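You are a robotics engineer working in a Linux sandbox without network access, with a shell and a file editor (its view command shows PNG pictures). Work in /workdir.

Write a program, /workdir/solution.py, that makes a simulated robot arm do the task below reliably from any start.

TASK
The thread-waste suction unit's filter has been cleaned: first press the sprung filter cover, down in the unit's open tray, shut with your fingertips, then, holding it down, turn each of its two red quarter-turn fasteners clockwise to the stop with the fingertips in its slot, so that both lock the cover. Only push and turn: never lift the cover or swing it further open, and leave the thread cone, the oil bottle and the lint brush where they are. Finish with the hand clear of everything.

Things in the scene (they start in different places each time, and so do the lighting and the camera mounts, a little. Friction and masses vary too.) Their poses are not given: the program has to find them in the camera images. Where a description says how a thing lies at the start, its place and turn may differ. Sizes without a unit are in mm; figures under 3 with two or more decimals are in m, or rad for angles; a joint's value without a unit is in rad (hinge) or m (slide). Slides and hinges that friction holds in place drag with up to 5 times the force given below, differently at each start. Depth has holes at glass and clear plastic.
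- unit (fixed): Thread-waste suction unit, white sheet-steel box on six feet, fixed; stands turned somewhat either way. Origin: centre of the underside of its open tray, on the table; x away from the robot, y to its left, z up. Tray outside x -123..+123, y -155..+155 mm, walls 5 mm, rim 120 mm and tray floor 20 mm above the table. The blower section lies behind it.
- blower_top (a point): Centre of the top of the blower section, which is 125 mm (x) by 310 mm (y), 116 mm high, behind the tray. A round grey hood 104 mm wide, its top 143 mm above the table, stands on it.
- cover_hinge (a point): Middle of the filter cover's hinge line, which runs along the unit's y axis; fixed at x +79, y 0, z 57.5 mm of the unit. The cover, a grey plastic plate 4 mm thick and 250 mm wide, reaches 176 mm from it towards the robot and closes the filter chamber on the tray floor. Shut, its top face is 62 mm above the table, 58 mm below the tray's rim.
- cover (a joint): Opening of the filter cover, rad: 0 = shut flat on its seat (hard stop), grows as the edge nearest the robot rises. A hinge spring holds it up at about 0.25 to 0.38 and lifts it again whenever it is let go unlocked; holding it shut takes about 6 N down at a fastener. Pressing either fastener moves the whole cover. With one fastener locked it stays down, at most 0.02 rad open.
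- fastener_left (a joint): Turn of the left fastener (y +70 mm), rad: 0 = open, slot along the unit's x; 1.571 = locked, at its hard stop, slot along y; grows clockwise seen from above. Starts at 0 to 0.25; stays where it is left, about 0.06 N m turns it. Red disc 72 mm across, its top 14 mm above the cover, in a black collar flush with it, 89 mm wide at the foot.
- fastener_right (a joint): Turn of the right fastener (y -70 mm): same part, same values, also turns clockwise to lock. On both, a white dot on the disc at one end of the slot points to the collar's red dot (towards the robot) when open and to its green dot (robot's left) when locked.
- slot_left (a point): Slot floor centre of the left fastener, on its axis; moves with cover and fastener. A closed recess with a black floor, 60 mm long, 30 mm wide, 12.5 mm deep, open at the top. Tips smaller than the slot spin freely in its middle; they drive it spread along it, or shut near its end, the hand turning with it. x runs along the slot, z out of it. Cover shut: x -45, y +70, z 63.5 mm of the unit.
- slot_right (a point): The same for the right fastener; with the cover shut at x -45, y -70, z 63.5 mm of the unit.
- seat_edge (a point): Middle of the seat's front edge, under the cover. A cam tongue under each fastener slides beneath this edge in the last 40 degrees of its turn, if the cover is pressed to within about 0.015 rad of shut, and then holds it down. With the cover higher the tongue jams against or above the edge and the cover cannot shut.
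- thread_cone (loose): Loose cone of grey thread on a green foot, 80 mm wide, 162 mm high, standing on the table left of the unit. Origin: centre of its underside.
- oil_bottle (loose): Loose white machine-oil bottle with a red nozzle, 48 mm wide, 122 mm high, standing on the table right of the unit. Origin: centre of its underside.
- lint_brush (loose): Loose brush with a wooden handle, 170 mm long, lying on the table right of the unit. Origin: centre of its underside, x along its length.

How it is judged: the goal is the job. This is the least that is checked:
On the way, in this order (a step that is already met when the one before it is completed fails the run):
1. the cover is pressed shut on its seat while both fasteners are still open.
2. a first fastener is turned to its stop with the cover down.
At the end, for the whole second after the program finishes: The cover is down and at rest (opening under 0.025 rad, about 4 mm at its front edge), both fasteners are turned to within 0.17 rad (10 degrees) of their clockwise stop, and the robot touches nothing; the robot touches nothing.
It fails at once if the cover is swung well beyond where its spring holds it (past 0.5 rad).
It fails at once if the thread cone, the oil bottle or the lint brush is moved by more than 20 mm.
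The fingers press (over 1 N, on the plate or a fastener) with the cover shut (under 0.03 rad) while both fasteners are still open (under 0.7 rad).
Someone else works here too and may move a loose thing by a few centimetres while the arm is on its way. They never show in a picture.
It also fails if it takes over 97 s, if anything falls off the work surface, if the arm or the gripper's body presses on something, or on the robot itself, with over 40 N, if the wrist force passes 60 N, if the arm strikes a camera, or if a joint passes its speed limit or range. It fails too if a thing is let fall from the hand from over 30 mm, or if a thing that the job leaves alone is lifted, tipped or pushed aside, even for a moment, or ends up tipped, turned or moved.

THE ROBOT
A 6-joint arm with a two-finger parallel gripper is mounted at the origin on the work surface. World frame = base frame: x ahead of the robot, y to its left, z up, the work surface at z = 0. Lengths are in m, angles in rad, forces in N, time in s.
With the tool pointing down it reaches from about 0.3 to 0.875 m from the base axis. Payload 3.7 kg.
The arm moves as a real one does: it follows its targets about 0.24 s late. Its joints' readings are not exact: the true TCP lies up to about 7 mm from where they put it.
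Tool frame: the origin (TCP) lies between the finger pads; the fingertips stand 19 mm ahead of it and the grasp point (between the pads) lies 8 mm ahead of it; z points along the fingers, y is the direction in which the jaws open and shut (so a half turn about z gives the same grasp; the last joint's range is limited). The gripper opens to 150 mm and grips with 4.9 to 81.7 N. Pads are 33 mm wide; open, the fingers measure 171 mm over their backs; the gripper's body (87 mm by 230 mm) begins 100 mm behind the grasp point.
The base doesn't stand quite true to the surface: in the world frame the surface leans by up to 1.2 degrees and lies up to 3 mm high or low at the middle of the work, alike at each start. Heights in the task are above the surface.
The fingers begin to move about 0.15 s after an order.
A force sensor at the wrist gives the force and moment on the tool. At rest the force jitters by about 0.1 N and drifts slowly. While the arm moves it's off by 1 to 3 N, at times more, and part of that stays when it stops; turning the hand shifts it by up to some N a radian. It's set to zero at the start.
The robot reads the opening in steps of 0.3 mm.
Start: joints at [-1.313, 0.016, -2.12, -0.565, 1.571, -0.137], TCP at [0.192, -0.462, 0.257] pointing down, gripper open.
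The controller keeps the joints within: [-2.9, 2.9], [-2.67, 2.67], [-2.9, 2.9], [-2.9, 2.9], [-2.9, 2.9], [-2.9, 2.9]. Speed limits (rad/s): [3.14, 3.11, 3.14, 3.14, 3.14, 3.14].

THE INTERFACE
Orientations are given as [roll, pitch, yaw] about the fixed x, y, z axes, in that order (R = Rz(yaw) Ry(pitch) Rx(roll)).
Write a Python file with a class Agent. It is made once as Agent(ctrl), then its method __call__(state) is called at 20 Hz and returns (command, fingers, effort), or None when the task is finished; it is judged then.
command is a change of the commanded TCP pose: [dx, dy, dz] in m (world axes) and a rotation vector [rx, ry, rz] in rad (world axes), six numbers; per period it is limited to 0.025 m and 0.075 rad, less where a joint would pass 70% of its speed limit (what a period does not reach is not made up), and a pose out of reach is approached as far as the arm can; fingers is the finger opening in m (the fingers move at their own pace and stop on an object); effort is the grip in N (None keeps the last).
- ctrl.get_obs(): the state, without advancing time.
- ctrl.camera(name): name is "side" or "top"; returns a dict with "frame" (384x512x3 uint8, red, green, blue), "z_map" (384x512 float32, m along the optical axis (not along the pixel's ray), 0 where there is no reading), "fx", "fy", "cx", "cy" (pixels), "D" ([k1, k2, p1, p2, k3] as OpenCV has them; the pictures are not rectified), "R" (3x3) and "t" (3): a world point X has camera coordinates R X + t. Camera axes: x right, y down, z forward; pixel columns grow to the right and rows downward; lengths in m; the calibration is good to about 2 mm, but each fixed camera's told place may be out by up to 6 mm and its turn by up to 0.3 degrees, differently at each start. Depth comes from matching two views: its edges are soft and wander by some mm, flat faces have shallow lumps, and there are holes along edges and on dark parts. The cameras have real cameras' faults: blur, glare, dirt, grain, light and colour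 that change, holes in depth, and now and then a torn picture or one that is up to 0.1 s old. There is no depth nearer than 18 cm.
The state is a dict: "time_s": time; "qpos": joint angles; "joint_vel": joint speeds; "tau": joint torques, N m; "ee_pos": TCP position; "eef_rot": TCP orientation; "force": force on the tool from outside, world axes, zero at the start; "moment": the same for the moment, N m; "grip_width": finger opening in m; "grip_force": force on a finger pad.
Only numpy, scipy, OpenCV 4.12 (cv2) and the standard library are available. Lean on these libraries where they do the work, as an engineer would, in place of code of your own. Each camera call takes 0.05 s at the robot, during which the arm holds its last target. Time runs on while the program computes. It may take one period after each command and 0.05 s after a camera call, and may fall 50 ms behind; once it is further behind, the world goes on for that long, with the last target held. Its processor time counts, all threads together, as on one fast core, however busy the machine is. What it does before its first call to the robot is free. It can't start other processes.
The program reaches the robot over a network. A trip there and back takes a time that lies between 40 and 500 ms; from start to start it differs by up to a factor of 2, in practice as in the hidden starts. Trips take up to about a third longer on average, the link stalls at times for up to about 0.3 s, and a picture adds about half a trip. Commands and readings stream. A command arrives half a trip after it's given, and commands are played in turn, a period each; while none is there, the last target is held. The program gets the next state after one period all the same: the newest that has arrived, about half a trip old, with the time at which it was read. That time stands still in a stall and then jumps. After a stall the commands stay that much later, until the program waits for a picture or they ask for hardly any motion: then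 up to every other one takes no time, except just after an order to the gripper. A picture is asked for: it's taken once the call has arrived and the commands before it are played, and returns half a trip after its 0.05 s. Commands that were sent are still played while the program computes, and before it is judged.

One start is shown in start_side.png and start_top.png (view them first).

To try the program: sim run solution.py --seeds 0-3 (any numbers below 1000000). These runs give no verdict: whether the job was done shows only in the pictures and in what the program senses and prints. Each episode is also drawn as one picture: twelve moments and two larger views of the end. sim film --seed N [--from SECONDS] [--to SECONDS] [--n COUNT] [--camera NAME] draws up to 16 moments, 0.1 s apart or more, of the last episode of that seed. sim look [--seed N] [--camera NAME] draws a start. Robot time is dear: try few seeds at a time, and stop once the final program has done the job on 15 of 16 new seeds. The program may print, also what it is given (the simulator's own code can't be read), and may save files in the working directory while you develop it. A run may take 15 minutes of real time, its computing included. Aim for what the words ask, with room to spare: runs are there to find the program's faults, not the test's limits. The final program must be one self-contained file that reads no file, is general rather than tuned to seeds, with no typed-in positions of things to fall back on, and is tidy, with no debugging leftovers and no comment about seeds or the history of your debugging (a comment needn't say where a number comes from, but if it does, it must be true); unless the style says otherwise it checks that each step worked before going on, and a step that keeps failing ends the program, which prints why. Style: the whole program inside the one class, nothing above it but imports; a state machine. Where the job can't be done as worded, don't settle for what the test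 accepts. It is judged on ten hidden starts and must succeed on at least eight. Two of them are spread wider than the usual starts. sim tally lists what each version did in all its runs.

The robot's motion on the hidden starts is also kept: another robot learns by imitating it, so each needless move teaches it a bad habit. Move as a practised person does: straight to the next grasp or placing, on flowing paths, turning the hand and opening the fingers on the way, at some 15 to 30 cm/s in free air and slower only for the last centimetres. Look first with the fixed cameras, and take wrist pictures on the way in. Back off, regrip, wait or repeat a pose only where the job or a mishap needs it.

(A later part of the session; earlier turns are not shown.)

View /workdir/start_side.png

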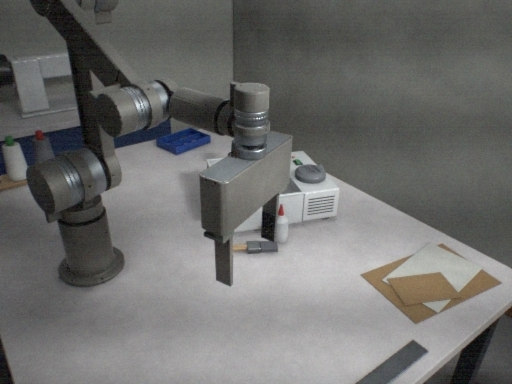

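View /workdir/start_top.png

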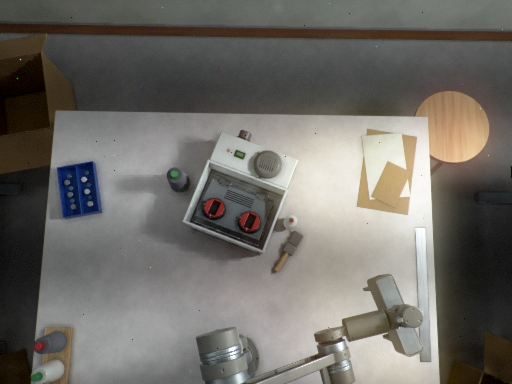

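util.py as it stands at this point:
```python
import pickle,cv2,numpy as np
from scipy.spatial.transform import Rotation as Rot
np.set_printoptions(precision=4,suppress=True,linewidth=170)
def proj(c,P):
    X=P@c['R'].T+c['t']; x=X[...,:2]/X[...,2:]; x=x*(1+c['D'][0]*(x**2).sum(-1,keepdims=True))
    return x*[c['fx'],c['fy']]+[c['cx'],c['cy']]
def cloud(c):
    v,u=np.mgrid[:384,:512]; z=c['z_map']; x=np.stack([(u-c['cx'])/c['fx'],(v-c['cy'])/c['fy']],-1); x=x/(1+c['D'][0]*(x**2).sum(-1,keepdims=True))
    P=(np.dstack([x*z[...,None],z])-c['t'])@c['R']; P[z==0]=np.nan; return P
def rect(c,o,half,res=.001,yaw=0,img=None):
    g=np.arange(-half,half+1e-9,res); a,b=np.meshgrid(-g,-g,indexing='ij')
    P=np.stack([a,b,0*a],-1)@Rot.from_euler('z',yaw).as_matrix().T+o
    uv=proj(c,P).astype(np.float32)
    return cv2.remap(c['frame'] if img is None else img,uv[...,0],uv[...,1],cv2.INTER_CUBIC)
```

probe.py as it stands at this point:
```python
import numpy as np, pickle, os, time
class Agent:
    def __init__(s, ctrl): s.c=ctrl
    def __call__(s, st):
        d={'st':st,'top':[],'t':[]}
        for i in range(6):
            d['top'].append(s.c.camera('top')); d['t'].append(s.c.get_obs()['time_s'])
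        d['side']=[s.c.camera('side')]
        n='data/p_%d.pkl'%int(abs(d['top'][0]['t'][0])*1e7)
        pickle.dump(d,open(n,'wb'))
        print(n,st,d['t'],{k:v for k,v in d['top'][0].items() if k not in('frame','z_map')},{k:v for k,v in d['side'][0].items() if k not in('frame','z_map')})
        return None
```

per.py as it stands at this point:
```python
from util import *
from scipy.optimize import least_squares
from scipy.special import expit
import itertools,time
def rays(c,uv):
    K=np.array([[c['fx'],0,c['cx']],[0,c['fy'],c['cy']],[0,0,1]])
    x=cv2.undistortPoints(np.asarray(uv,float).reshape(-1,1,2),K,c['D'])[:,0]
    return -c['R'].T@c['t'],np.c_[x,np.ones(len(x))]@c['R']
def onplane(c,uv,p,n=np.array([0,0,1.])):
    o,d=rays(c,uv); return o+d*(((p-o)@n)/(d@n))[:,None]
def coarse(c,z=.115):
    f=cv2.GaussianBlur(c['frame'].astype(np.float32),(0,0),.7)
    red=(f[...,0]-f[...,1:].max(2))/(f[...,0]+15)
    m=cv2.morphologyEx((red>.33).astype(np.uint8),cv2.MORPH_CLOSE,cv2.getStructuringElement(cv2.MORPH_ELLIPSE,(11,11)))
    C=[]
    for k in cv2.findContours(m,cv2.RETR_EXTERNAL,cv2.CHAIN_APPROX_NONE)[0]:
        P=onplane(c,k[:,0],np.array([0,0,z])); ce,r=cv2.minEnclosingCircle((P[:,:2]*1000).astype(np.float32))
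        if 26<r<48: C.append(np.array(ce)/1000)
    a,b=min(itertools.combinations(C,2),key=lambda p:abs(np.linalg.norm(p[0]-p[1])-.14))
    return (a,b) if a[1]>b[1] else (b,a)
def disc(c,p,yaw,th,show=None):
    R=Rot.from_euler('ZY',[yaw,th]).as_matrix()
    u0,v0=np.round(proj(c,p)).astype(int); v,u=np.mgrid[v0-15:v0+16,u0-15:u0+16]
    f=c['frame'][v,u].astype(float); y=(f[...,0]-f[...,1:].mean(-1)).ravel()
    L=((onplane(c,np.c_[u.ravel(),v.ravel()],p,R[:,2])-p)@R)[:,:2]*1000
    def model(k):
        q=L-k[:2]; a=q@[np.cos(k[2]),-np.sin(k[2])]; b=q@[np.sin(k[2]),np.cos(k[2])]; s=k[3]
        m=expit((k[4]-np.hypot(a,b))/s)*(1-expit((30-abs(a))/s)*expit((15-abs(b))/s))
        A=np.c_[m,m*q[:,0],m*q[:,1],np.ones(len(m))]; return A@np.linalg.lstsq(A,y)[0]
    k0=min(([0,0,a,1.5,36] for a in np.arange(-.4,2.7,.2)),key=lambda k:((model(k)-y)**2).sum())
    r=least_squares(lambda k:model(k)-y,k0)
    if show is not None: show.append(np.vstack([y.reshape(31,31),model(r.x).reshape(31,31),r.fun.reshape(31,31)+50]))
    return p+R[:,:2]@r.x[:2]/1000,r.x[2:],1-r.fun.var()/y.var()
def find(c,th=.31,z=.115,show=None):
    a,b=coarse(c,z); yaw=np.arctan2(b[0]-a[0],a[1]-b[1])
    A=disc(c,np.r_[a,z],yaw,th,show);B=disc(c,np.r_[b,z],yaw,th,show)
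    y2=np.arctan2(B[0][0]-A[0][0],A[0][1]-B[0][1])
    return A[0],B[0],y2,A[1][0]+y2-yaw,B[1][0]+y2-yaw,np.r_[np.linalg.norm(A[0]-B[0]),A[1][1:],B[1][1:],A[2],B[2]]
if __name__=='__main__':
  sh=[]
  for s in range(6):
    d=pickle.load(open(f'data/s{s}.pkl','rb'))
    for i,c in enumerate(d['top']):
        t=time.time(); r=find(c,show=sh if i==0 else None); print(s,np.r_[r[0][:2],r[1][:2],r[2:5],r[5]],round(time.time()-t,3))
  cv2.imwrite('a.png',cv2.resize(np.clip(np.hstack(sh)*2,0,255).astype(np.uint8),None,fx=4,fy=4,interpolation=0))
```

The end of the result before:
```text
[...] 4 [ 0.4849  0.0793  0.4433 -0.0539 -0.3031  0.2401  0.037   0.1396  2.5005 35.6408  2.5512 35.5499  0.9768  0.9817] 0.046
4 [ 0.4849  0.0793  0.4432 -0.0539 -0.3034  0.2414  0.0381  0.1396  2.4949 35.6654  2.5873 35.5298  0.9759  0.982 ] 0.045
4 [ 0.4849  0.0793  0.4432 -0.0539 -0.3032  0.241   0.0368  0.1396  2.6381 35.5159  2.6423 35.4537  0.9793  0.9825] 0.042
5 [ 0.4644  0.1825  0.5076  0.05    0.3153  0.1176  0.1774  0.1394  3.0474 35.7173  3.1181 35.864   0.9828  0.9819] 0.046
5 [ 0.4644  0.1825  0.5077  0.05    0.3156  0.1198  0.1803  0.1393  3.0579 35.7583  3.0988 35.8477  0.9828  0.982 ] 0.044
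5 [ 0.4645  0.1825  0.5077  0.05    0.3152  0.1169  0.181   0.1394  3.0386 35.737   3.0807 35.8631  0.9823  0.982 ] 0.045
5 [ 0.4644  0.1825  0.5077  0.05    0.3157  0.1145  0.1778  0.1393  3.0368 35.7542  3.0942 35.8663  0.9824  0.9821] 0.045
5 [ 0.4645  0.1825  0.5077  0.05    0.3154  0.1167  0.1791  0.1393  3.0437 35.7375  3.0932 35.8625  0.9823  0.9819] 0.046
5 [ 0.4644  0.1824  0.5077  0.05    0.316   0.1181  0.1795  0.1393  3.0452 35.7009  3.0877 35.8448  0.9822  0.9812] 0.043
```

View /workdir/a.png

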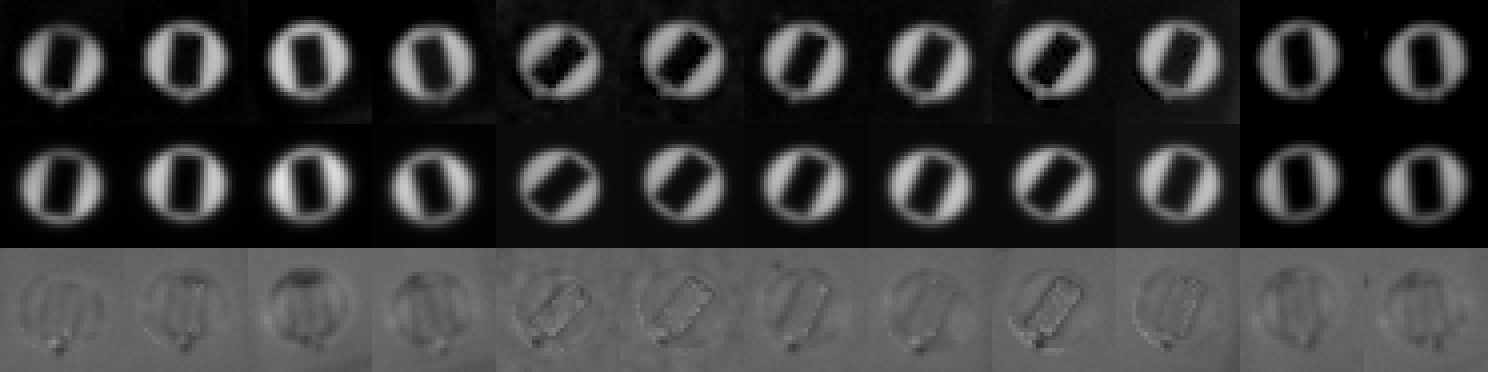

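```bash
cd /workdir; (sed '/^if __name__/,$d' per.py | sed 's/^from util import \*//' | cat util.py - ; cat <<'E'
class Agent:
    def __init__(s,c): s.c=c; s.g=s.run(); s.log=[]; s.pics=[]; s.ph=''; s.w=0; s.eff=20
    def __call__(s,st):
        s.st=st
        if not s.log: s.p=st['ee_pos'].copy(); s.R=Rot.from_euler('xyz',st['eef_rot']); s.yaw=st['eef_rot'][2]
        s.log.append((s.ph,s.p.copy(),s.yaw,st))
        try: p,y=next(s.g)
        except StopIteration:
            n='data/h_%d.pkl'%int(abs(s.pics[0][2]['t'][0])*1e7); pickle.dump((s.log,s.pics),open(n,'wb')); print(n); return None
        R=Rot.from_euler('xyz',[np.pi,0,y]); c=np.r_[p-s.p,(R*s.R.inv()).as_rotvec()]; s.p,s.R,s.yaw=p,R,y
        return c,s.w,s.eff
    def move(s,p,y,T):
        p0,y0=s.p,s.yaw
        for u in np.linspace(0,1,int(T*20)+1)[1:]:
            u=u*u*(3-2*u); yield p0+(p-p0)*u,y0+(y-y0)*u
    def wait(s,T): yield from s.move(s.p,s.yaw,T)
    def pic(s,n): 
        a=s.c.camera('top');b=s.c.camera('side'); s.pics.append((n,s.c.get_obs(),a,b))
    def run(s):
        s.pic('start'); A,B,yaw,fa,fb,_=find(s.pics[0][2]); up=np.array([0,0,1.])
        s.ph='go'; yield from s.move(A+.1*up,yaw-fa,3); yield from s.move(A+.05*up,yaw-fa,.6);yield from s.wait(1); s.pic('L')
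        yield from s.move(B+.05*up,yaw-fb,1.2);yield from s.wait(1); s.pic('R')
        s.ph='air'
        yield from s.move(s.p,yaw-1.8,2.5);yield from s.wait(1); s.pic('R90')
        M=(A+B)/2; yield from s.move(M+.04*up,yaw,2.5);yield from s.wait(1); s.pic('M')
        s.ph='down'; f0=s.st['force']
        while s.st['force'][2]-f0[2]<14 and s.p[2]>.07: yield s.p-up*(.0015 if s.p[2]>.1 else .0003),s.yaw
        s.ph='hold'; yield from s.wait(1.5); s.pic('down')
        s.ph='up'; yield from s.move(s.p+.01*up,yaw,2);yield from s.move(s.p+.08*up,yaw,1.5)
E
) > probe.py; sim run probe.py --seeds 0-2; cat > lg.py <<'E'
from util import *
import sys
log,pics=pickle.load(open(sys.argv[1],'rb'))[:2]
for i,(ph,p,y,st) in enumerate(log):
    if i%int(sys.argv[2])==0 and (len(sys.argv)<4 or ph in sys.argv[3:]): print(ph,'%.2f'%st['time_s'],np.round(p*1000,1),np.round((st['ee_pos']-p)*1000,1),'%.3f %.3f'%(y,st['eef_rot'][2]),np.round(st['force'],1),np.round(st['moment'],3),'%.1f %.1f'%(st['grip_width']*1000,st['grip_force']))
E
python3 lg.py data/h_499267.pkl 3
```

```text
seed 0: stopped at 24.05 s: the force at the wrist passed 60 N (24.05 s)
  peaks (forces smoothed over 0.04 s; joint_speed as a share of its limit): {'wrist_N': 60.04, 'joint_speed': 0.32}
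seed 1: stopped at 23.75 s: the force at the wrist passed 60 N (23.75 s)
  peaks (forces smoothed over 0.04 s; joint_speed as a share of its limit): {'wrist_N': 60.41, 'joint_speed': 0.33}
seed 2: stopped at 23.23 s: the force at the wrist passed 60 N (23.23 s)
  peaks (forces smoothed over 0.04 s; joint_speed as a share of its limit): {'wrist_N': 60.53, 'joint_speed': 0.32}
seed 0 drawn, picture: /workdir/pics/film_9_0.png
seed 1 drawn, picture: /workdir/pics/film_9_1.png
seed 2 drawn, picture: /workdir/pics/film_9_2.png
3 run
Traceback (most recent call last):
  File "/workdir/lg.py", line 3, in <module>
    log,pics=pickle.load(open(sys.argv[1],'rb'))[:2]
                         ~~~~^^^^^^^^^^^^^^^^^^
FileNotFoundError: [Errno 2] No such file or directory: 'data/h_499267.pkl'
```

View /workdir/pics/film_9_0.png

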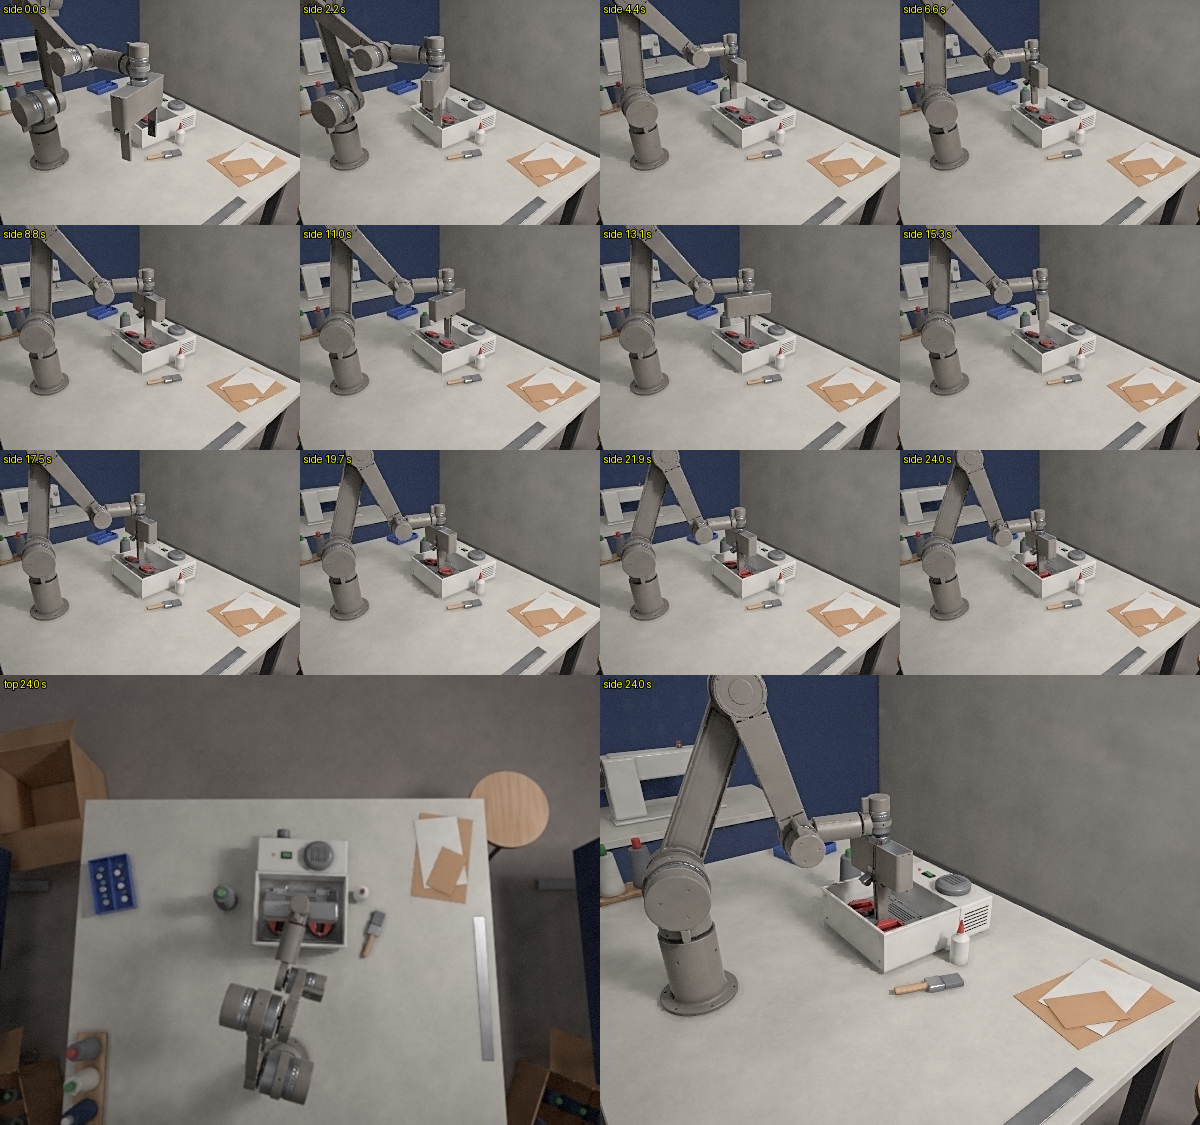

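```bash
cd /workdir; python3 - <<'E'
s=open('probe.py').read()
s=s.replace("(.0015 if s.p[2]>.1 else .0003)","(.0015 if s.p[2]>.092 else .0001)").replace("<14 and","<10 and")
s=s.replace("        try: p,y=next(s.g)","        if np.linalg.norm(st['force'])>35 and not hasattr(s,'sv'): s.sv=1; pickle.dump((s.log,s.pics),open('data/h_%d.pkl'%int(abs(s.pics[0][2]['t'][0])*1e7),'wb'))\n        try: p,y=next(s.g)")
s=s.replace("s.move(s.p+.01*up,yaw,2)","s.move(s.p+.003*up,yaw,3)")
open('probe.py','w').write(s)
E
sim run probe.py --seeds 0; python3 lg.py data/h_499267.pkl 3
```

```text
seed 0: ran (36.31 s)
  peaks (forces smoothed over 0.04 s; joint_speed as a share of its limit): {'wrist_N': 39.67, 'joint_speed': 0.32}
  printed:
    data/h_499267.pkl
seed 0 drawn, picture: /workdir/pics/film_10_0.png
1 run
 0.00 [ 192.2 -461.   256.9] [0. 0. 0.] -1.176 -1.176 [0. 0. 0.] [-0. -0.  0.] 149.9 0.0
go 0.76 [ 194.3 -457.6  256.6] [-2.1 -3.4  0.4] -1.169 -1.176 [-0.   0.1  0.1] [-0.002 -0.001 -0.006] 149.9 0.0
go 0.94 [ 200.5 -447.7  255.7] [ -8.3 -13.3   1.3] -1.148 -1.176 [-0.1 -0.2  0. ] [-0.004 -0.003 -0.003] 149.9 0.0
go 1.07 [ 210.1 -432.2  254.3] [-17.9 -28.8   2.9] -1.115 -1.176 [-0.2  0.2  0.1] [-0.012  0.009 -0.005] 147.2 0.0
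go 1.22 [ 222.9 -411.6  252.5] [-28.6 -46.2   4.6] -1.071 -1.169 [ 0.4  0.  -0.6] [-0.03   0.018 -0.001] 123.7 0.0
go 1.37 [ 238.4 -386.8  250.3] [-38.5 -62.4   6. ] -1.018 -1.150 [-0.5  1.4 -0.6] [-0.018  0.024  0.003] 97.1 0.0
go 1.55 [ 256.  -358.5  247.8] [-44.8 -73.    7.1] -0.958 -1.112 [-0.6  0.6  0.3] [-0.016  0.025 -0.002] 64.7 0.0
go 1.67 [ 275.5 -327.2  245. ] [-54.8 -89.3   8.6] -0.891 -1.080 [ 0.5 -1.   0.2] [-0.007  0.032  0.003] 44.1 0.0
go 1.83 [ 296.2 -293.9  242. ] [-59.4 -97.4   9.4] -0.820 -1.026 [-0.5  0.1  0. ] [-0.006  0.028  0.01 ] 14.6 0.0
go 1.97 [ 317.9 -259.1  238.9] [ -66.  -108.3   10.4] -0.746 -0.974 [ 0.7 -1.4 -0.4] [-0.006  0.028  0.003] 1.2 0.0
go 2.13 [ 339.9 -223.6  235.8] [ -67.1 -110.4   10.6] -0.671 -0.903 [-1.5  0.1  1. ] [-0.003  0.025  0.002] 0.6 0.0
go 2.28 [ 362.  -188.1  232.6] [ -68.7 -113.4   10.9] -0.595 -0.834 [0.3 1.3 0.8] [0.009 0.027 0.006] 0.6 0.0
go 2.42 [ 383.7 -153.3  229.6] [ -71.4 -118.    11.3] -0.521 -0.769 [-0.5  0.4 -0. ] [0.005 0.04  0.007] 0.6 0.0
go 2.55 [ 404.4 -120.   226.6] [ -72.8 -120.4   11.5] -0.450 -0.703 [-1.5  0.  -0. ] [0.004 0.037 0.008] 0.6 0.0
go 2.73 [423.9 -88.8 223.8] [ -65.4 -108.7   11.4] -0.383 -0.611 [ 0.   1.3 -2.2] [0.004 0.046 0.003] 0.6 0.0
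go 2.89 [441.5 -60.4 221.3] [ -61.  -100.1   10.1] -0.323 -0.533 [-1.5 -2.   0.8] [0.017 0.052 0.008] 0.6 0.0
go 3.03 [457.  -35.6 219.1] [-57.2 -93.4   9.3] -0.270 -0.466 [-0.8 -1.5  2.5] [0.015 0.046 0.009] 0.6 0.0
go 3.18 [469.7 -15.  217.3] [-50.9 -82.8   8.5] -0.227 -0.399 [-1.8 -0.9 -0.8] [0.01  0.049 0.014] 0.6 0.0
go 3.33 [479.4   0.5 215.9] [-43.3 -70.1   7.4] -0.193 -0.339 [-1.1 -1.3 -1. ] [0.013 0.059 0.014] 0.6 0.0
go 3.47 [485.6  10.4 215. ] [-35.6 -57.1   6.3] -0.172 -0.291 [-1.8 -0.4 -0.1] [0.016 0.066 0.009] 0.6 0.0
go 3.63 [487.7  13.8 214.7] [-23.  -36.2   4.4] -0.165 -0.240 [-3.  -0.5 -2. ] [0.017 0.052 0.01 ] 0.6 0.0
go 3.79 [487.7  13.8 206.9] [-11.9 -18.8  10.6] -0.165 -0.203 [-1.8 -1.1  0.3] [0.02  0.057 0.015] 0.6 0.0
go 3.94 [487.7  13.8 189.7] [-4.8 -8.1 26.5] -0.165 -0.181 [-2.3  0.3 -1. ] [0.02  0.056 0.013] 0.6 0.0
go 4.09 [487.7  13.8 172.5] [-1.3 -3.1 42.4] -0.165 -0.170 [-2.2 -0.6  0. ] [0.012 0.103 0.021] 0.6 0.0
go 4.24 [487.7  13.8 164.7] [ 0.9 -1.7 43.6] -0.165 -0.167 [-1.7 -1.1  1.2] [-0.004  0.063  0.022] 0.6 0.0
go 4.39 [487.7  13.8 164.7] [ 0.6 -1.1 28.5] -0.165 -0.166 [-2.9  0.3 -0.1] [-0.008  0.073  0.012] 0.6 0.0
go 4.55 [487.7  13.8 164.7] [ 0.1 -0.9 12.1] -0.165 -0.166 [-1.2  0.4 -1.1] [-0.012  0.074  0.014] 0.6 0.0
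go 4.69 [487.7  13.8 164.7] [-0.2 -0.8  4. ] -0.165 -0.166 [-2.5 -1.2 -0.2] [-0.005  0.074  0.014] 0.6 0.0
go 4.83 [487.7  13.8 164.7] [ 0.3 -0.7  2.2] -0.165 -0.165 [-2.1 -0.7 -0.2] [-0.008  0.066  0.017] 0.6 0.0
go 5.00 [487.7  13.8 164.7] [ 0.4 -0.6  1.5] -0.165 -0.165 [-2.  -0.7  0. ] [-0.003  0.076  0.016] 0.6 0.0
go 5.14 [487.7  13.8 164.7] [ 0.3 -0.5  1.1] -0.165 -0.165 [-2.4 -0.7 -0.4] [-0.005  0.069  0.011] 0.6 0.0
go 6.02 [487.7  13.1 164.7] [0.2 0.2 0.7] -0.165 -0.165 [-2.2 -0.5  0. ] [-0.012  0.074  0.012] 0.6 0.0
go 6.18 [487.2   3.5 164.7] [0.6 9.8 0.6] -0.161 -0.165 [-2.2 -0.6  0.1] [-0.008  0.077  0.019] 0.6 0.0
go 6.32 [486.4 -14.9 164.8] [ 1.4 28.2  0.6] -0.154 -0.165 [-2.1 -0.7  0. ] [-0.004  0.074  0.013] 0.6 0.0
go 6.48 [485.3 -38.7 164.8] [ 2.3 49.6  0.4] -0.145 -0.162 [-2.7 -0.4 -0.1] [0.036 0.068 0.018] 0.6 0.0
go 6.63 [484.1 -64.7 164.8] [ 3.  65.5 -0.1] -0.135 -0.159 [-2.3 -0.2 -0.1] [0.036 0.071 0.016] 0.6 0.0
go 6.77 [483.  -89.6 164.8] [ 3.6 75.  -0.1] -0.126 -0.154 [-2.1 -0.7 -0.4] [0.015 0.071 0.016] 0.6 0.0
go 6.92 [ 482.1 -110.2  164.9] [ 3.3 72.3 -0. ] -0.118 -0.146 [-3.4 -0.1  1.3] [0.005 0.065 0.016] 0.6 0.0
go 7.04 [ 481.5 -123.1  164.9] [ 3.  66.8  0.6] -0.113 -0.139 [-2.1 -1.3  0.7] [-0.001  0.078  0.018] 0.6 0.0
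go 7.22 [ 481.4 -125.9  164.9] [ 2.3 41.4  1.1] -0.112 -0.129 [-2.6  0.1 -0.2] [-0.018  0.071  0.017] 0.6 0.0
go 7.37 [ 481.4 -125.9  164.9] [ 1.2 20.9  1.1] -0.112 -0.122 [-1.7 -0.8  0.2] [-0.04   0.078  0.009] 0.6 0.0
go 7.53 [ 481.4 -125.9  164.9] [0.5 6.5 0.9] -0.112 -0.117 [-2.  -0.6 -0.1] [-0.041  0.073  0.013] 0.6 0.0
go 7.68 [ 481.4 -125.9  164.9] [0.2 1.8 0.7] -0.112 -0.114 [-2.6 -0.8  0.1] [-0.018  0.072  0.014] 0.6 0.0
go 7.83 [ 481.4 -125.9  164.9] [0.2 0.5 0.7] -0.112 -0.112 [-2.  -0.4 -0.2] [-0.014  0.066  0.015] 0.6 0.0
go 7.98 [ 481.4 -125.9  164.9] [ 0.2 -0.   0.7] -0.112 -0.112 [-2.1 -0.7 -0.1] [-0.009  0.066  0.021] 0.6 0.0
go 8.12 [ 481.4 -125.9  164.9] [ 0.2 -0.3  0.7] -0.112 -0.112 [-2.2 -0.5  0. ] [-0.008  0.075  0.014] 0.6 0.0
air 9.03 [ 481.4 -125.9  164.9] [ 0.1 -0.5  0.6] -0.120 -0.112 [-2.  -0.6  0.1] [-0.001  0.073  0.01 ] 0.6 0.0
air 9.18 [ 481.4 -125.9  164.9] [ 0.1 -0.5  0.6] -0.161 -0.112 [-2.2 -0.6  0.1] [-0.004  0.073  0.018] 0.6 0.0
air 9.33 [ 481.4 -125.9  164.9] [ 0.1 -0.5  0.6] -0.231 -0.113 [-1.9 -0.6 -0.1] [-0.006  0.067  0.023] 0.6 0.0
air 9.45 [ 481.4 -125.9  164.9] [ 0.1 -0.5  0.6] -0.327 -0.125 [-2.  -0.5  0.2] [-0.007  0.062  0.017] 0.6 0.0
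air 9.63 [ 481.4 -125.9  164.9] [ 0.1 -0.5  0.6] -0.444 -0.170 [-1.2 -0.9  0.3] [-0.008  0.07   0.019] 0.6 0.0
air 9.76 [ 481.4 -125.9  164.9] [ 0.1 -0.5  0.7] -0.577 -0.220 [-1.6 -0.6  0.1] [-0.004  0.069  0.018] 0.6 0.0
air 9.93 [ 481.4 -125.9  164.9] [ 0.1 -0.5  0.6] -0.722 -0.320 [-2.4  0.3 -0.5] [0.001 0.065 0.012] 0.6 0.0
air 10.09 [ 481.4 -125.9  164.9] [ 0.1 -0.5  0.6] -0.875 -0.438 [-1.1 -0.2  0.1] [0.008 0.058 0.01 ] 0.6 0.0
air 10.22 [ 481.4 -125.9  164.9] [ 0.1 -0.5  0.6] -1.031 -0.544 [-2.5  0.5  0. ] [0.001 0.047 0.006] 0.6 0.0
air 10.38 [ 481.4 -125.9  164.9] [ 0.2 -0.5  0.7] -1.185 -0.701 [-1.1  0.  -0.4] [0.011 0.038 0.005] 0.6 0.0
air 10.53 [ 481.4 -125.9  164.9] [ 0.1 -0.6  0.7] -1.333 -0.847 [-0.2 -0.2  0.7] [0.01  0.031 0.007] 0.6 0.0
air 10.70 [ 481.4 -125.9  164.9] [ 0.1 -0.6  0.7] -1.471 -1.014 [ 0.8 -0.6  1.2] [ 0.006  0.019 -0.   ] 0.6 0.0
air 10.81 [ 481.4 -125.9  164.9] [ 0.1 -0.7  0.7] -1.594 -1.124 [-0.8 -1.1  0.1] [0.012 0.013 0.001] 0.6 0.0
air 10.97 [ 481.4 -125.9  164.9] [ 0.1 -0.7  0.7] -1.697 -1.288 [ 0.4 -0.5  0.3] [ 0.011 -0.003  0.002] 0.6 0.0
air 11.14 [ 481.4 -125.9  164.9] [ 0.1 -0.7  0.7] -1.776 -1.442 [-0.5 -0.1  0.3] [ 0.003 -0.009 -0.002] 0.6 0.0
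air 11.30 [ 481.4 -125.9  164.9] [ 0.1 -0.7  0.7] -1.827 -1.571 [ 0.2 -1.   0.5] [-0.001 -0.014  0.   ] 0.6 0.0
air 11.44 [ 481.4 -125.9  164.9] [ 0.1 -0.7  0.7] -1.845 -1.668 [ 1.1 -1.1 -1.3] [-0.007 -0.02   0.003] 0.6 0.0
air 11.57 [ 481.4 -125.9  164.9] [ 0.1 -0.7  0.7] -1.845 -1.738 [ 0.7 -0.2  0.1] [-0.009 -0.021  0.001] 0.6 0.0
air 11.74 [ 481.4 -125.9  164.9] [ 0.1 -0.8  0.7] -1.845 -1.806 [ 1.6 -1.5  0.1] [-0.014 -0.037 -0.001] 0.6 0.0
air 11.89 [ 481.4 -125.9  164.9] [ 0.1 -0.9  0.7] -1.845 -1.832 [ 1.6 -1.1 -0.3] [-0.016 -0.038 -0.004] 0.6 0.0
air 12.04 [ 481.4 -125.9  164.9] [ 0.1 -0.9  0.7] -1.845 -1.842 [ 1.3 -0.7 -0.1] [-0.019 -0.039  0.001] 0.6 0.0
air 12.19 [ 481.4 -125.9  164.9] [ 0.1 -0.7  0.7] -1.845 -1.844 [ 1.4 -0.7 -0.1] [-0.016 -0.029  0.002] 0.6 0.0
air 12.34 [ 481.4 -125.9  164.9] [ 0.1 -0.6  0.7] -1.845 -1.845 [ 1.5 -0.6 -0.1] [-0.018 -0.038  0.001] 0.6 0.0
air 13.26 [ 481.4 -125.8  164.9] [ 0.1 -0.6  0.6] -1.843 -1.845 [ 1.5 -0.6 -0. ] [-0.019 -0.038  0.002] 0.6 0.0
air 13.41 [ 481.4 -124.6  164.7] [ 0.1 -1.8  0.7] -1.813 -1.845 [ 1.4 -0.7 -0.1] [-0.016 -0.032  0.003] 0.6 0.0
air 13.54 [ 481.5 -122.1  164.3] [-0.  -4.2  1.1] -1.749 -1.845 [ 1.3 -0.7  0. ] [-0.016 -0.038  0.001] 0.6 0.0
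air 13.70 [ 481.7 -118.6  163.8] [-0.1 -7.5  1.6] -1.658 -1.837 [ 1.4 -0.7 -0.1] [-0.022 -0.031  0.002] 0.6 0.0
air 13.86 [ 481.9 -114.1  163.2] [ -0.1 -10.8   2.2] -1.544 -1.805 [ 0.7 -0.6  0.1] [-0.022 -0.036 -0.004] 0.6 0.0
air 14.01 [ 482.1 -109.   162.4] [ -0.4 -13.6   2.5] -1.410 -1.747 [ 0.7 -0.7  0.9] [-0.021 -0.028 -0.   ] 0.6 0.0
air 14.14 [ 482.4 -103.3  161.6] [ -0.5 -16.6   2.9] -1.263 -1.677 [ 1.1  0.2 -0.3] [-0.018 -0.024  0.   ] 0.6 0.0
air 14.28 [482.7 -97.2 160.7] [ -0.6 -19.    3.2] -1.106 -1.581 [ 1.1 -0.4  0. ] [-0.009 -0.021 -0.005] 0.6 0.0
air 14.44 [482.9 -90.9 159.8] [ -0.7 -20.1   3.4] -0.945 -1.450 [ 0.6  0.4 -1.4] [-0.009 -0.008 -0.003] 0.6 0.0
air 14.60 [483.2 -84.7 158.9] [ -0.7 -20.6   3.6] -0.784 -1.301 [0.1 0.5 0.1] [ 0.003 -0.01  -0.003] 0.6 0.0
air 14.76 [483.5 -78.6 158.1] [ -0.6 -20.5   3.7] -0.627 -1.140 [-0.4  0.1  0.7] [0.006 0.007 0.002] 0.6 0.0
air 14.91 [483.8 -72.9 157.2] [ -0.6 -20.1   3.9] -0.480 -0.982 [-1.6 -0.9 -0.9] [0.006 0.021 0.   ] 0.6 0.0
air 15.04 [484.  -67.7 156.5] [ -0.5 -19.8   3.9] -0.347 -0.840 [-1.8 -0.2 -0. ] [0.009 0.028 0.001] 0.6 0.0
air 15.21 [484.2 -63.3 155.8] [ -0.5 -17.6   3.5] -0.232 -0.667 [-1.6 -0.3  0.3] [0.006 0.037 0.003] 0.6 0.0
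air 15.32 [484.4 -59.7 155.3] [ -0.4 -16.6   3.4] -0.141 -0.551 [-2.5  0.1 -1. ] [0.01  0.048 0.008] 0.6 0.0
air 15.51 [484.5 -57.3 155. ] [ -0.2 -12.6   2.8] -0.078 -0.384 [-1.7 -0.7  0.2] [0.009 0.054 0.013] 0.6 0.0
air 15.65 [484.5 -56.1 154.8] [-0.1 -9.4  2.3] -0.047 -0.273 [-0.8 -1.8 -0.3] [0.002 0.064 0.013] 0.6 0.0
air 15.80 [484.5 -56.  154.8] [ 0.1 -5.7  1.8] -0.045 -0.176 [-1.8 -0.   0.1] [-0.005  0.069  0.018] 0.6 0.0
air 15.94 [484.5 -56.  154.8] [ 0.2 -3.1  1.4] -0.045 -0.110 [-2.  -0.4 -0.2] [-0.002  0.065  0.017] 0.6 0.0
air 16.08 [484.5 -56.  154.8] [ 0.3 -1.5  1.2] -0.045 -0.070 [-1.6 -1.1 -0. ] [-0.001  0.074  0.015] 0.6 0.0
air 16.26 [484.5 -56.  154.8] [ 0.2 -0.8  0.8] -0.045 -0.052 [-2.  -0.9 -0.1] [-0.012  0.072  0.022] 0.6 0.0
air 16.39 [484.5 -56.  154.8] [ 0.1 -0.7  0.7] -0.045 -0.048 [-2.5 -1.   0.3] [-0.018  0.077  0.018] 0.6 0.0
air 16.56 [484.5 -56.  154.8] [ 0.1 -0.6  0.7] -0.045 -0.046 [-2.3 -1.   0. ] [-0.02   0.082  0.015] 0.6 0.0
air 16.71 [484.5 -56.  154.8] [ 0.1 -0.5  0.6] -0.045 -0.045 [-2.1 -0.7  0.2] [-0.012  0.077  0.018] 0.6 0.0
down 17.60 [484.5 -56.  150.3] [ 0.1 -0.5  5.1] -0.045 -0.045 [-2.3 -1.  -0. ] [-0.015  0.077  0.014] 0.6 0.0
down 17.73 [484.5 -56.  145.8] [ 0.1 -0.5  9.6] -0.045 -0.045 [-2.3 -0.7 -0.1] [-0.012  0.094  0.016] 0.6 0.0
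down 17.87 [484.5 -56.  141.3] [ 0.3 -0.6 13.3] -0.045 -0.045 [-2.1 -0.5  0.2] [-0.009  0.074  0.016] 0.6 0.0
down 18.03 [484.5 -56.  136.8] [ 0.1 -0.5 13.9] -0.045 -0.045 [-2.5 -0.9  0.2] [-0.01   0.066  0.011] 0.6 0.0
down 18.20 [484.5 -56.  132.3] [ 0.1 -0.5 13.8] -0.045 -0.045 [-2.5 -1.4 -0.5] [-0.016  0.081  0.021] 0.6 0.0
down 18.33 [484.5 -56.  127.8] [ 0.1 -0.5 14.5] -0.045 -0.045 [-2.  -1.   0.7] [-0.01   0.072  0.015] 0.6 0.0
down 18.51 [484.5 -56.  123.3] [ 0.1 -0.5 13.8] -0.045 -0.045 [-2.4 -0.6  0. ] [-0.013  0.079  0.022] 0.6 0.0
down 18.65 [484.5 -56.  118.8] [ 0.1 -0.5 14.2] -0.045 -0.045 [-2.5 -0.5 -0.7] [-0.004  0.079  0.018] 0.6 0.0
down 18.80 [484.5 -56.  114.3] [ 0.2 -0.5 15.5] -0.045 -0.045 [-2.3 -0.2  0.3] [-0.005  0.074  0.016] 0.6 0.0
down 18.93 [484.5 -56.  109.8] [ 0.2 -0.5 16.5] -0.045 -0.045 [-1.9 -0.4 -0.4] [-0.017  0.071  0.014] 0.6 0.0
down 19.09 [484.5 -56.  105.3] [ 0.2 -0.5 16.3] -0.045 -0.045 [-2.6 -1.3 -0.4] [-0.01   0.072  0.019] 0.6 0.0
down 19.25 [484.5 -56.  100.8] [ 0.2 -0.5 16.2] -0.045 -0.045 [-3.8 -0.7  1.3] [0.013 0.232 0.019] 0.6 0.5
down 19.38 [484.5 -56.   96.3] [ 0.2 -0.5 16.7] -0.045 -0.045 [-3.2 -0.9  1.2] [0.01  0.298 0.015] 0.6 0.6
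down 19.55 [484.5 -56.   91.8] [ 0.2 -0.5 16.2] -0.045 -0.045 [-3.4 -0.9  1.8] [0.034 0.41  0.024] 0.6 0.9
down 19.68 [484.5 -56.   91.5] [ 0.2 -0.5 12.5] -0.045 -0.045 [-4.1 -0.1  2.4] [0.046 0.534 0.025] 0.6 1.2
down 19.82 [484.5 -56.   91.2] [ 0.1 -0.5  8.5] -0.045 -0.045 [-4.8 -0.8  3.2] [0.055 0.662 0.029] 0.6 1.4
down 20.00 [484.5 -56.   90.9] [-0.1 -0.5  3.8] -0.045 -0.045 [-4.9 -0.7  3.8] [0.02  0.876 0.035] 0.6 1.7
down 20.13 [484.5 -56.   90.6] [-0.1 -0.4  2.3] -0.045 -0.045 [-5.1 -0.5  4.2] [0.119 0.906 0.034] 0.6 1.8
down 20.29 [484.5 -56.   90.3] [ 0.1 -0.5  2. ] -0.045 -0.045 [-5.7 -0.1  4.4] [0.192 1.007 0.031] 0.6 1.9
down 20.45 [484.5 -56.   90. ] [ 0.1 -0.5  1.8] -0.045 -0.045 [-5.6 -0.1  4.3] [0.179 0.949 0.03 ] 0.6 1.9
down 20.61 [484.5 -56.   89.7] [ 0.1 -0.5  1.7] -0.045 -0.045 [-5.3 -0.1  4.3] [0.165 0.953 0.03 ] 0.6 1.9
down 20.76 [484.5 -56.   89.4] [ 0.1 -0.5  1.7] -0.045 -0.045 [-5.7 -0.2  4.3] [0.159 1.056 0.031] 0.6 2.0
down 20.90 [484.5 -56.   89.1] [ 0.1 -0.5  1.7] -0.045 -0.045 [-5.7 -0.2  4.4] [0.168 1.041 0.032] 0.6 2.0
down 21.05 [484.5 -56.   88.8] [ 0.1 -0.5  1.7] -0.045 -0.045 [-5.9 -0.2  4.6] [0.163 1.06  0.028] 0.6 2.0
down 21.20 [484.5 -56.   88.5] [ 0.1 -0.5  1.7] -0.045 -0.045 [-5.7 -0.2  4.6] [0.14  1.022 0.033] 0.6 2.0
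down 21.36 [484.5 -56.   88.2] [ 0.1 -0.5  1.6] -0.045 -0.045 [-6.1 -0.1  4.8] [0.158 1.111 0.033] 0.6 2.0
down 21.51 [484.5 -56.   87.9] [ 0.1 -0.5  1.7] -0.045 -0.045 [-6.2 -0.   4.6] [0.145 1.102 0.036] 0.6 2.0
down 21.63 [484.5 -56.   87.6] [ 0.1 -0.5  1.7] -0.045 -0.045 [-6.  -0.2  4.6] [0.142 1.105 0.042] 0.6 2.1
down 21.80 [484.5 -56.   87.3] [ 0.1 -0.5  1.7] -0.045 -0.045 [-6.1 -0.2  4.7] [0.131 1.154 0.034] 0.6 2.1
down 21.94 [484.5 -56.   87. ] [ 0.1 -0.5  1.7] -0.045 -0.045 [-6.1  0.   5. ] [0.152 1.126 0.033] 0.6 2.1
down 22.10 [484.5 -56.   86.7] [ 0.1 -0.5  1.6] -0.045 -0.045 [-6.3 -0.3  5.2] [0.143 1.173 0.042] 0.6 2.1
down 22.15 [484.5 -56.   86.4] [ 0.1 -0.5  1.8] -0.045 -0.045 [-6.2 -0.1  4.5] [0.129 1.084 0.034] 0.6 2.1
down 22.39 [484.5 -56.   86.1] [ 0.1 -0.5  1.7] -0.045 -0.045 [-6.2 -0.1  4.7] [0.158 1.133 0.036] 0.6 2.2
down 22.55 [484.5 -56.   85.8] [ 0.1 -0.5  1.7] -0.045 -0.045 [-6.5 -0.2  4.7] [0.16  1.196 0.034] 0.6 2.2
down 22.69 [484.5 -56.   85.5] [ 0.1 -0.5  1.8] -0.045 -0.045 [-6.6 -0.2  5.1] [0.163 1.233 0.036] 0.6 2.2
down 22.85 [484.5 -56.   85.2] [ 0.1 -0.5  1.8] -0.045 -0.045 [-6.2  0.   4.9] [0.147 1.203 0.037] 0.6 2.2
down 22.98 [484.5 -56.   84.9] [ 0.1 -0.5  1.8] -0.045 -0.045 [-6.7 -0.   5. ] [0.136 1.234 0.042] 0.6 2.3
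down 23.16 [484.5 -56.   84.6] [ 0.1 -0.5  1.8] -0.045 -0.045 [-6.8 -0.1  5.2] [0.153 1.25  0.036] 0.6 2.3
down 23.29 [484.5 -56.   84.3] [ 0.1 -0.5  1.8] -0.045 -0.045 [-6.4 -0.1  5.2] [0.146 1.215 0.039] 0.6 2.3
down 23.43 [484.5 -56.   84. ] [ 0.1 -0.5  1.8] -0.045 -0.045 [-6.7 -0.1  5.3] [0.157 1.269 0.043] 0.6 2.3
down 23.56 [484.5 -56.   83.7] [ 0.1 -0.5  1.9] -0.045 -0.045 [-6.6 -0.1  5.3] [0.172 1.287 0.042] 0.6 2.3
down 23.74 [484.5 -56.   83.4] [ 0.1 -0.5  1.8] -0.045 -0.045 [-6.8 -0.1  5.2] [0.162 1.308 0.044] 0.6 2.4
down 23.89 [484.5 -56.   83.1] [ 0.1 -0.5  1.8] -0.045 -0.045 [-6.9 -0.1  5.2] [0.167 1.336 0.041] 0.6 2.4
down 24.05 [484.5 -56.   82.8] [ 0.1 -0.5  1.8] -0.045 -0.045 [-7.   0.   5.1] [0.175 1.321 0.041] 0.6 2.4
down 24.06 [484.5 -56.   82.5] [ 0.1 -0.5  2.1] -0.045 -0.045 [-7.  -0.1  5.1] [0.168 1.324 0.039] 0.6 2.4
down 24.36 [484.5 -56.   82.2] [ 0.1 -0.5  1.8] -0.045 -0.045 [-7.1 -0.1  5.2] [0.173 1.34  0.04 ] 0.6 2.5
down 24.49 [484.5 -56.   81.9] [ 0.  -0.5  1.8] -0.045 -0.045 [-7.  -0.3  5.4] [0.168 1.368 0.041] 0.6 2.5
down 24.62 [484.5 -56.   81.6] [ 0.1 -0.5  1.9] -0.045 -0.045 [-6.9 -0.1  5.6] [0.19  1.389 0.044] 0.6 2.5
down 24.80 [484.5 -56.   81.3] [ 0.  -0.5  1.8] -0.045 -0.045 [-7.3  0.1  5.5] [0.179 1.407 0.047] 0.6 2.5
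down 24.93 [484.5 -56.   81. ] [ 0.  -0.5  1.9] -0.045 -0.045 [-7.5  0.   5.5] [0.184 1.427 0.044] 0.6 2.5
down 25.10 [484.5 -56.   80.7] [ 0.  -0.5  1.8] -0.045 -0.045 [-7.4 -0.2  5.6] [0.18  1.421 0.044] 0.6 2.6
down 25.24 [484.5 -56.   80.4] [ 0.  -0.5  1.8] -0.045 -0.045 [-7.3 -0.4  5.7] [0.185 1.437 0.042] 0.6 2.6
down 25.40 [484.5 -56.   80.1] [-0.  -0.4  1.8] -0.045 -0.045 [-7.6 -0.2  5.6] [0.189 1.458 0.037] 0.6 2.6
down 25.55 [484.5 -56.   79.8] [-0.  -0.5  1.8] -0.045 -0.045 [-7.3 -0.4  5.5] [0.178 1.417 0.041] 0.6 2.6
down 25.68 [484.5 -56.   79.5] [-0.  -0.4  1.9] -0.045 -0.045 [-7.7 -0.   5.7] [0.2   1.475 0.044] 0.6 2.6
down 25.78 [484.5 -56.   79.2] [-0.1 -0.4  1.9] -0.045 -0.045 [-7.5  0.2  5.7] [0.196 1.498 0.046] 0.6 2.7
down 25.98 [484.5 -56.   78.9] [-0.1 -0.4  1.8] -0.045 -0.045 [-7.9  0.   6. ] [0.196 1.537 0.049] 0.6 2.7
down 26.15 [484.5 -56.   78.6] [-0.1 -0.4  1.8] -0.045 -0.045 [-7.6 -0.2  5.8] [0.216 1.507 0.044] 0.6 2.7
down 26.29 [484.5 -56.   78.3] [-0.1 -0.4  1.8] -0.045 -0.045 [-7.8  0.1  5.6] [0.21  1.53  0.045] 0.6 2.7
down 26.42 [484.5 -56.   78. ] [-0.1 -0.4  1.8] -0.045 -0.045 [-7.7 -0.2  5.8] [0.213 1.556 0.042] 0.6 2.8
down 26.59 [484.5 -56.   77.7] [-0.1 -0.4  1.8] -0.045 -0.045 [-8.2 -0.2  6. ] [0.218 1.582 0.047] 0.6 2.8
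down 26.73 [484.5 -56.   77.4] [-0.1 -0.4  1.8] -0.045 -0.045 [-8.1 -0.1  6. ] [0.212 1.607 0.046] 0.6 2.8
down 26.90 [484.5 -56.   77.1] [-0.1 -0.4  1.7] -0.045 -0.045 [-8.3 -0.1  5.9] [0.245 1.618 0.042] 0.6 2.8
down 26.92 [484.5 -56.   76.8] [-0.1 -0.4  2. ] -0.045 -0.045 [-8.   0.1  5.8] [0.233 1.584 0.05 ] 0.6 2.8
down 27.21 [484.5 -56.   76.5] [-0.2 -0.4  1.7] -0.045 -0.045 [-8.4 -0.   6. ] [0.248 1.638 0.048] 0.6 2.9
down 27.35 [484.5 -56.   76.2] [-0.2 -0.4  1.7] -0.045 -0.045 [-8.2  0.   5.8] [0.253 1.651 0.046] 0.6 2.9
down 27.50 [484.5 -56.   75.9] [-0.2 -0.4  1.7] -0.045 -0.045 [-8.2  0.3  6.2] [0.257 1.673 0.048] 0.6 3.0
down 27.62 [484.5 -56.   75.6] [-0.2 -0.4  1.7] -0.045 -0.045 [-8.3  0.1  6.3] [0.258 1.684 0.051] 0.6 3.0
down 27.80 [484.5 -56.   75.3] [-0.2 -0.4  1.7] -0.045 -0.045 [-8.4  0.3  6.2] [0.268 1.713 0.051] 0.6 3.0
hold 27.93 [484.5 -56.   75.1] [-0.2 -0.4  1.8] -0.045 -0.045 [-12.3   0.8  12.2] [0.499 2.66  0.073] 0.6 6.0
hold 28.08 [484.5 -56.   75.1] [-0.2 -0.4  1.7] -0.045 -0.045 [-15.3   1.7  17.6] [0.726 3.558 0.09 ] 0.6 8.7
hold 28.25 [484.5 -56.   75.1] [-0.2 -0.4  1.7] -0.045 -0.045 [-19.6   1.6  23.6] [0.761 4.598 0.109] 0.6 11.8
hold 28.39 [484.5 -56.   75.1] [-0.2 -0.4  1.6] -0.045 -0.045 [-22.9   2.3  28.8] [0.935 5.441 0.128] 0.6 14.4
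hold 28.42 [484.5 -56.   75.1] [-0.2 -0.4  1.6] -0.045 -0.045 [-23.5   2.5  29.8] [0.957 5.542 0.127] 0.6 14.7
hold 28.69 [484.5 -56.   75.1] [-0.2 -0.4  1.6] -0.045 -0.045 [-24.9   2.6  32.1] [1.046 5.959 0.139] 0.6 15.9
hold 28.84 [484.5 -56.   75.1] [-0.2 -0.4  1.6] -0.045 -0.045 [-24.9   2.9  32.2] [1.064 5.992 0.142] 0.6 16.0
hold 29.01 [484.5 -56.   75.1] [-0.2 -0.4  1.6] -0.045 -0.045 [-24.9   2.9  32.3] [1.058 6.011 0.139] 0.6 16.1
hold 29.13 [484.5 -56.   75.1] [-0.2 -0.4  1.6] -0.045 -0.045 [-25.2   2.6  32.4] [1.063 6.008 0.134] 0.6 16.1
hold 29.31 [484.5 -56.   75.1] [-0.2 -0.4  1.6] -0.045 -0.045 [-25.1   2.8  32.4] [1.057 6.005 0.131] 0.6 16.1
up 30.15 [484.5 -56.   75.1] [-0.2 -0.4  1.6] -0.045 -0.045 [-25.1   2.6  32.4] [1.058 6.009 0.134] 0.6 16.1
up 30.32 [484.5 -56.   75.1] [-0.2 -0.4  1.6] -0.045 -0.045 [-25.1   2.7  32.2] [1.054 6.009 0.136] 0.6 16.1
up 30.48 [484.5 -56.   75.2] [-0.2 -0.4  1.5] -0.045 -0.045 [-25.1   2.7  32.2] [1.063 6.005 0.142] 0.6 16.1
up 30.63 [484.5 -56.   75.3] [-0.2 -0.4  1.4] -0.045 -0.045 [-25.1   2.5  32.4] [1.053 6.007 0.136] 0.6 16.1
up 30.81 [484.5 -56.   75.5] [-0.2 -0.4  1.2] -0.045 -0.045 [-25.2   2.8  32.5] [1.061 6.006 0.137] 0.6 16.1
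up 30.94 [484.5 -56.   75.6] [-0.2 -0.4  1.1] -0.045 -0.045 [-25.2   2.6  32.4] [1.057 6.005 0.138] 0.6 16.1
up 31.09 [484.5 -56.   75.8] [-0.2 -0.4  0.9] -0.045 -0.045 [-24.9   2.7  32.1] [1.055 6.003 0.132] 0.6 16.1
up 31.25 [484.5 -56.   76. ] [-0.2 -0.4  0.7] -0.045 -0.045 [-24.9   2.7  32.2] [1.061 6.008 0.137] 0.6 16.1
up 31.36 [484.5 -56.   76.2] [-0.2 -0.4  0.5] -0.045 -0.045 [-25.    2.8  32.5] [1.058 6.003 0.143] 0.6 16.1
up 31.53 [484.5 -56.   76.4] [-0.2 -0.4  0.3] -0.045 -0.045 [-23.5   2.4  31.5] [0.971 5.642 0.135] 0.6 15.6
up 31.68 [484.5 -56.   76.7] [-0.2 -0.4  0.1] -0.045 -0.045 [-18.8   1.4  26.1] [0.673 4.409 0.108] 0.6 12.9
up 31.82 [484.5 -56.   76.9] [-0.2 -0.4 -0.1] -0.045 -0.045 [-16.2   0.9  22.6] [0.532 3.806 0.089] 0.6 11.1
up 32.00 [484.5 -56.   77.1] [-0.3 -0.4 -0.3] -0.045 -0.045 [-13.2   0.2  17.5] [0.335 3.006 0.078] 0.6 8.7
up 32.12 [484.5 -56.   77.3] [-0.3 -0.4 -0.5] -0.045 -0.045 [-11.6  -0.   14.9] [0.231 2.557 0.076] 0.6 7.2
up 32.30 [484.5 -56.   77.5] [-0.3 -0.4 -0.6] -0.045 -0.045 [-9.7 -0.6 12.1] [0.131 2.117 0.069] 0.6 5.9
up 32.45 [484.5 -56.   77.7] [-0.3 -0.4 -0.8] -0.045 -0.045 [-7.3 -1.1  7.8] [-0.028  1.448  0.057] 0.6 3.8
up 32.56 [484.5 -56.   77.8] [-0.3 -0.4 -0.9] -0.045 -0.045 [-5.2 -1.3  4.5] [-0.135  0.896  0.039] 0.6 2.2
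up 32.76 [484.5 -56.   78. ] [-0.3 -0.4 -0.5] -0.045 -0.045 [-5.4 -1.3  4.3] [-0.119  0.929  0.045] 0.6 1.9
up 32.88 [484.5 -56.   78. ] [-0.2 -0.4 -0.2] -0.045 -0.045 [-5.6 -1.3  3.9] [-0.078  1.032  0.049] 0.6 1.9
up 33.03 [484.5 -56.   78.1] [ 0.  -0.4  0.2] -0.045 -0.045 [-5.7 -0.9  4. ] [0.014 0.96  0.041] 0.6 1.8
up 33.19 [484.5 -56.   78.4] [ 0.1 -0.4  0.1] -0.045 -0.045 [-5.5 -0.7  4.1] [0.025 0.993 0.037] 0.6 1.8
up 33.35 [484.5 -56.   82. ] [ 0.1 -0.4 -3.4] -0.045 -0.045 [-5.6 -0.8  4. ] [0.026 1.028 0.042] 0.6 1.8
up 33.51 [484.5 -56.   89.1] [  0.1  -0.4 -10.4] -0.045 -0.045 [-5.9 -0.6  4.1] [0.02  1.01  0.044] 0.6 1.8
up 33.65 [484.5 -56.   98.8] [  0.1  -0.4 -19.3] -0.045 -0.045 [-4.2 -1.   3.6] [-0.041  0.759  0.038] 0.6 1.7
up 33.80 [484.5 -56.  110.1] [  0.4  -0.5 -26.8] -0.045 -0.045 [-2.  -1.6  3.1] [-0.082  0.281  0.026] 0.6 1.3
up 33.95 [484.5 -56.  122.1] [  0.9  -0.5 -31.6] -0.045 -0.045 [-0.3 -1.4  2.3] [-0.101 -0.307  0.007] 0.6 0.8
up 34.08 [484.5 -56.  133.7] [  0.4  -0.3 -35.6] -0.045 -0.045 [-1.6 -1.3  1.4] [-0.026 -0.056  0.012] 0.6 0.3
up 34.24 [484.5 -56.  144.1] [ -0.   -0.2 -35. ] -0.045 -0.045 [-2.2 -1.1 -0.3] [-0.01   0.073  0.014] 0.6 0.0
up 34.38 [484.5 -56.  152.2] [  0.1  -0.3 -32.7] -0.045 -0.045 [-2.4 -0.9  0.9] [-0.014  0.071  0.02 ] 0.6 0.0
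up 34.39 [484.5 -56.  157.1] [  0.1  -0.3 -36.3] -0.045 -0.045 [-3.2 -1.4 -0.2] [-0.01   0.07   0.017] 0.6 0.0
```

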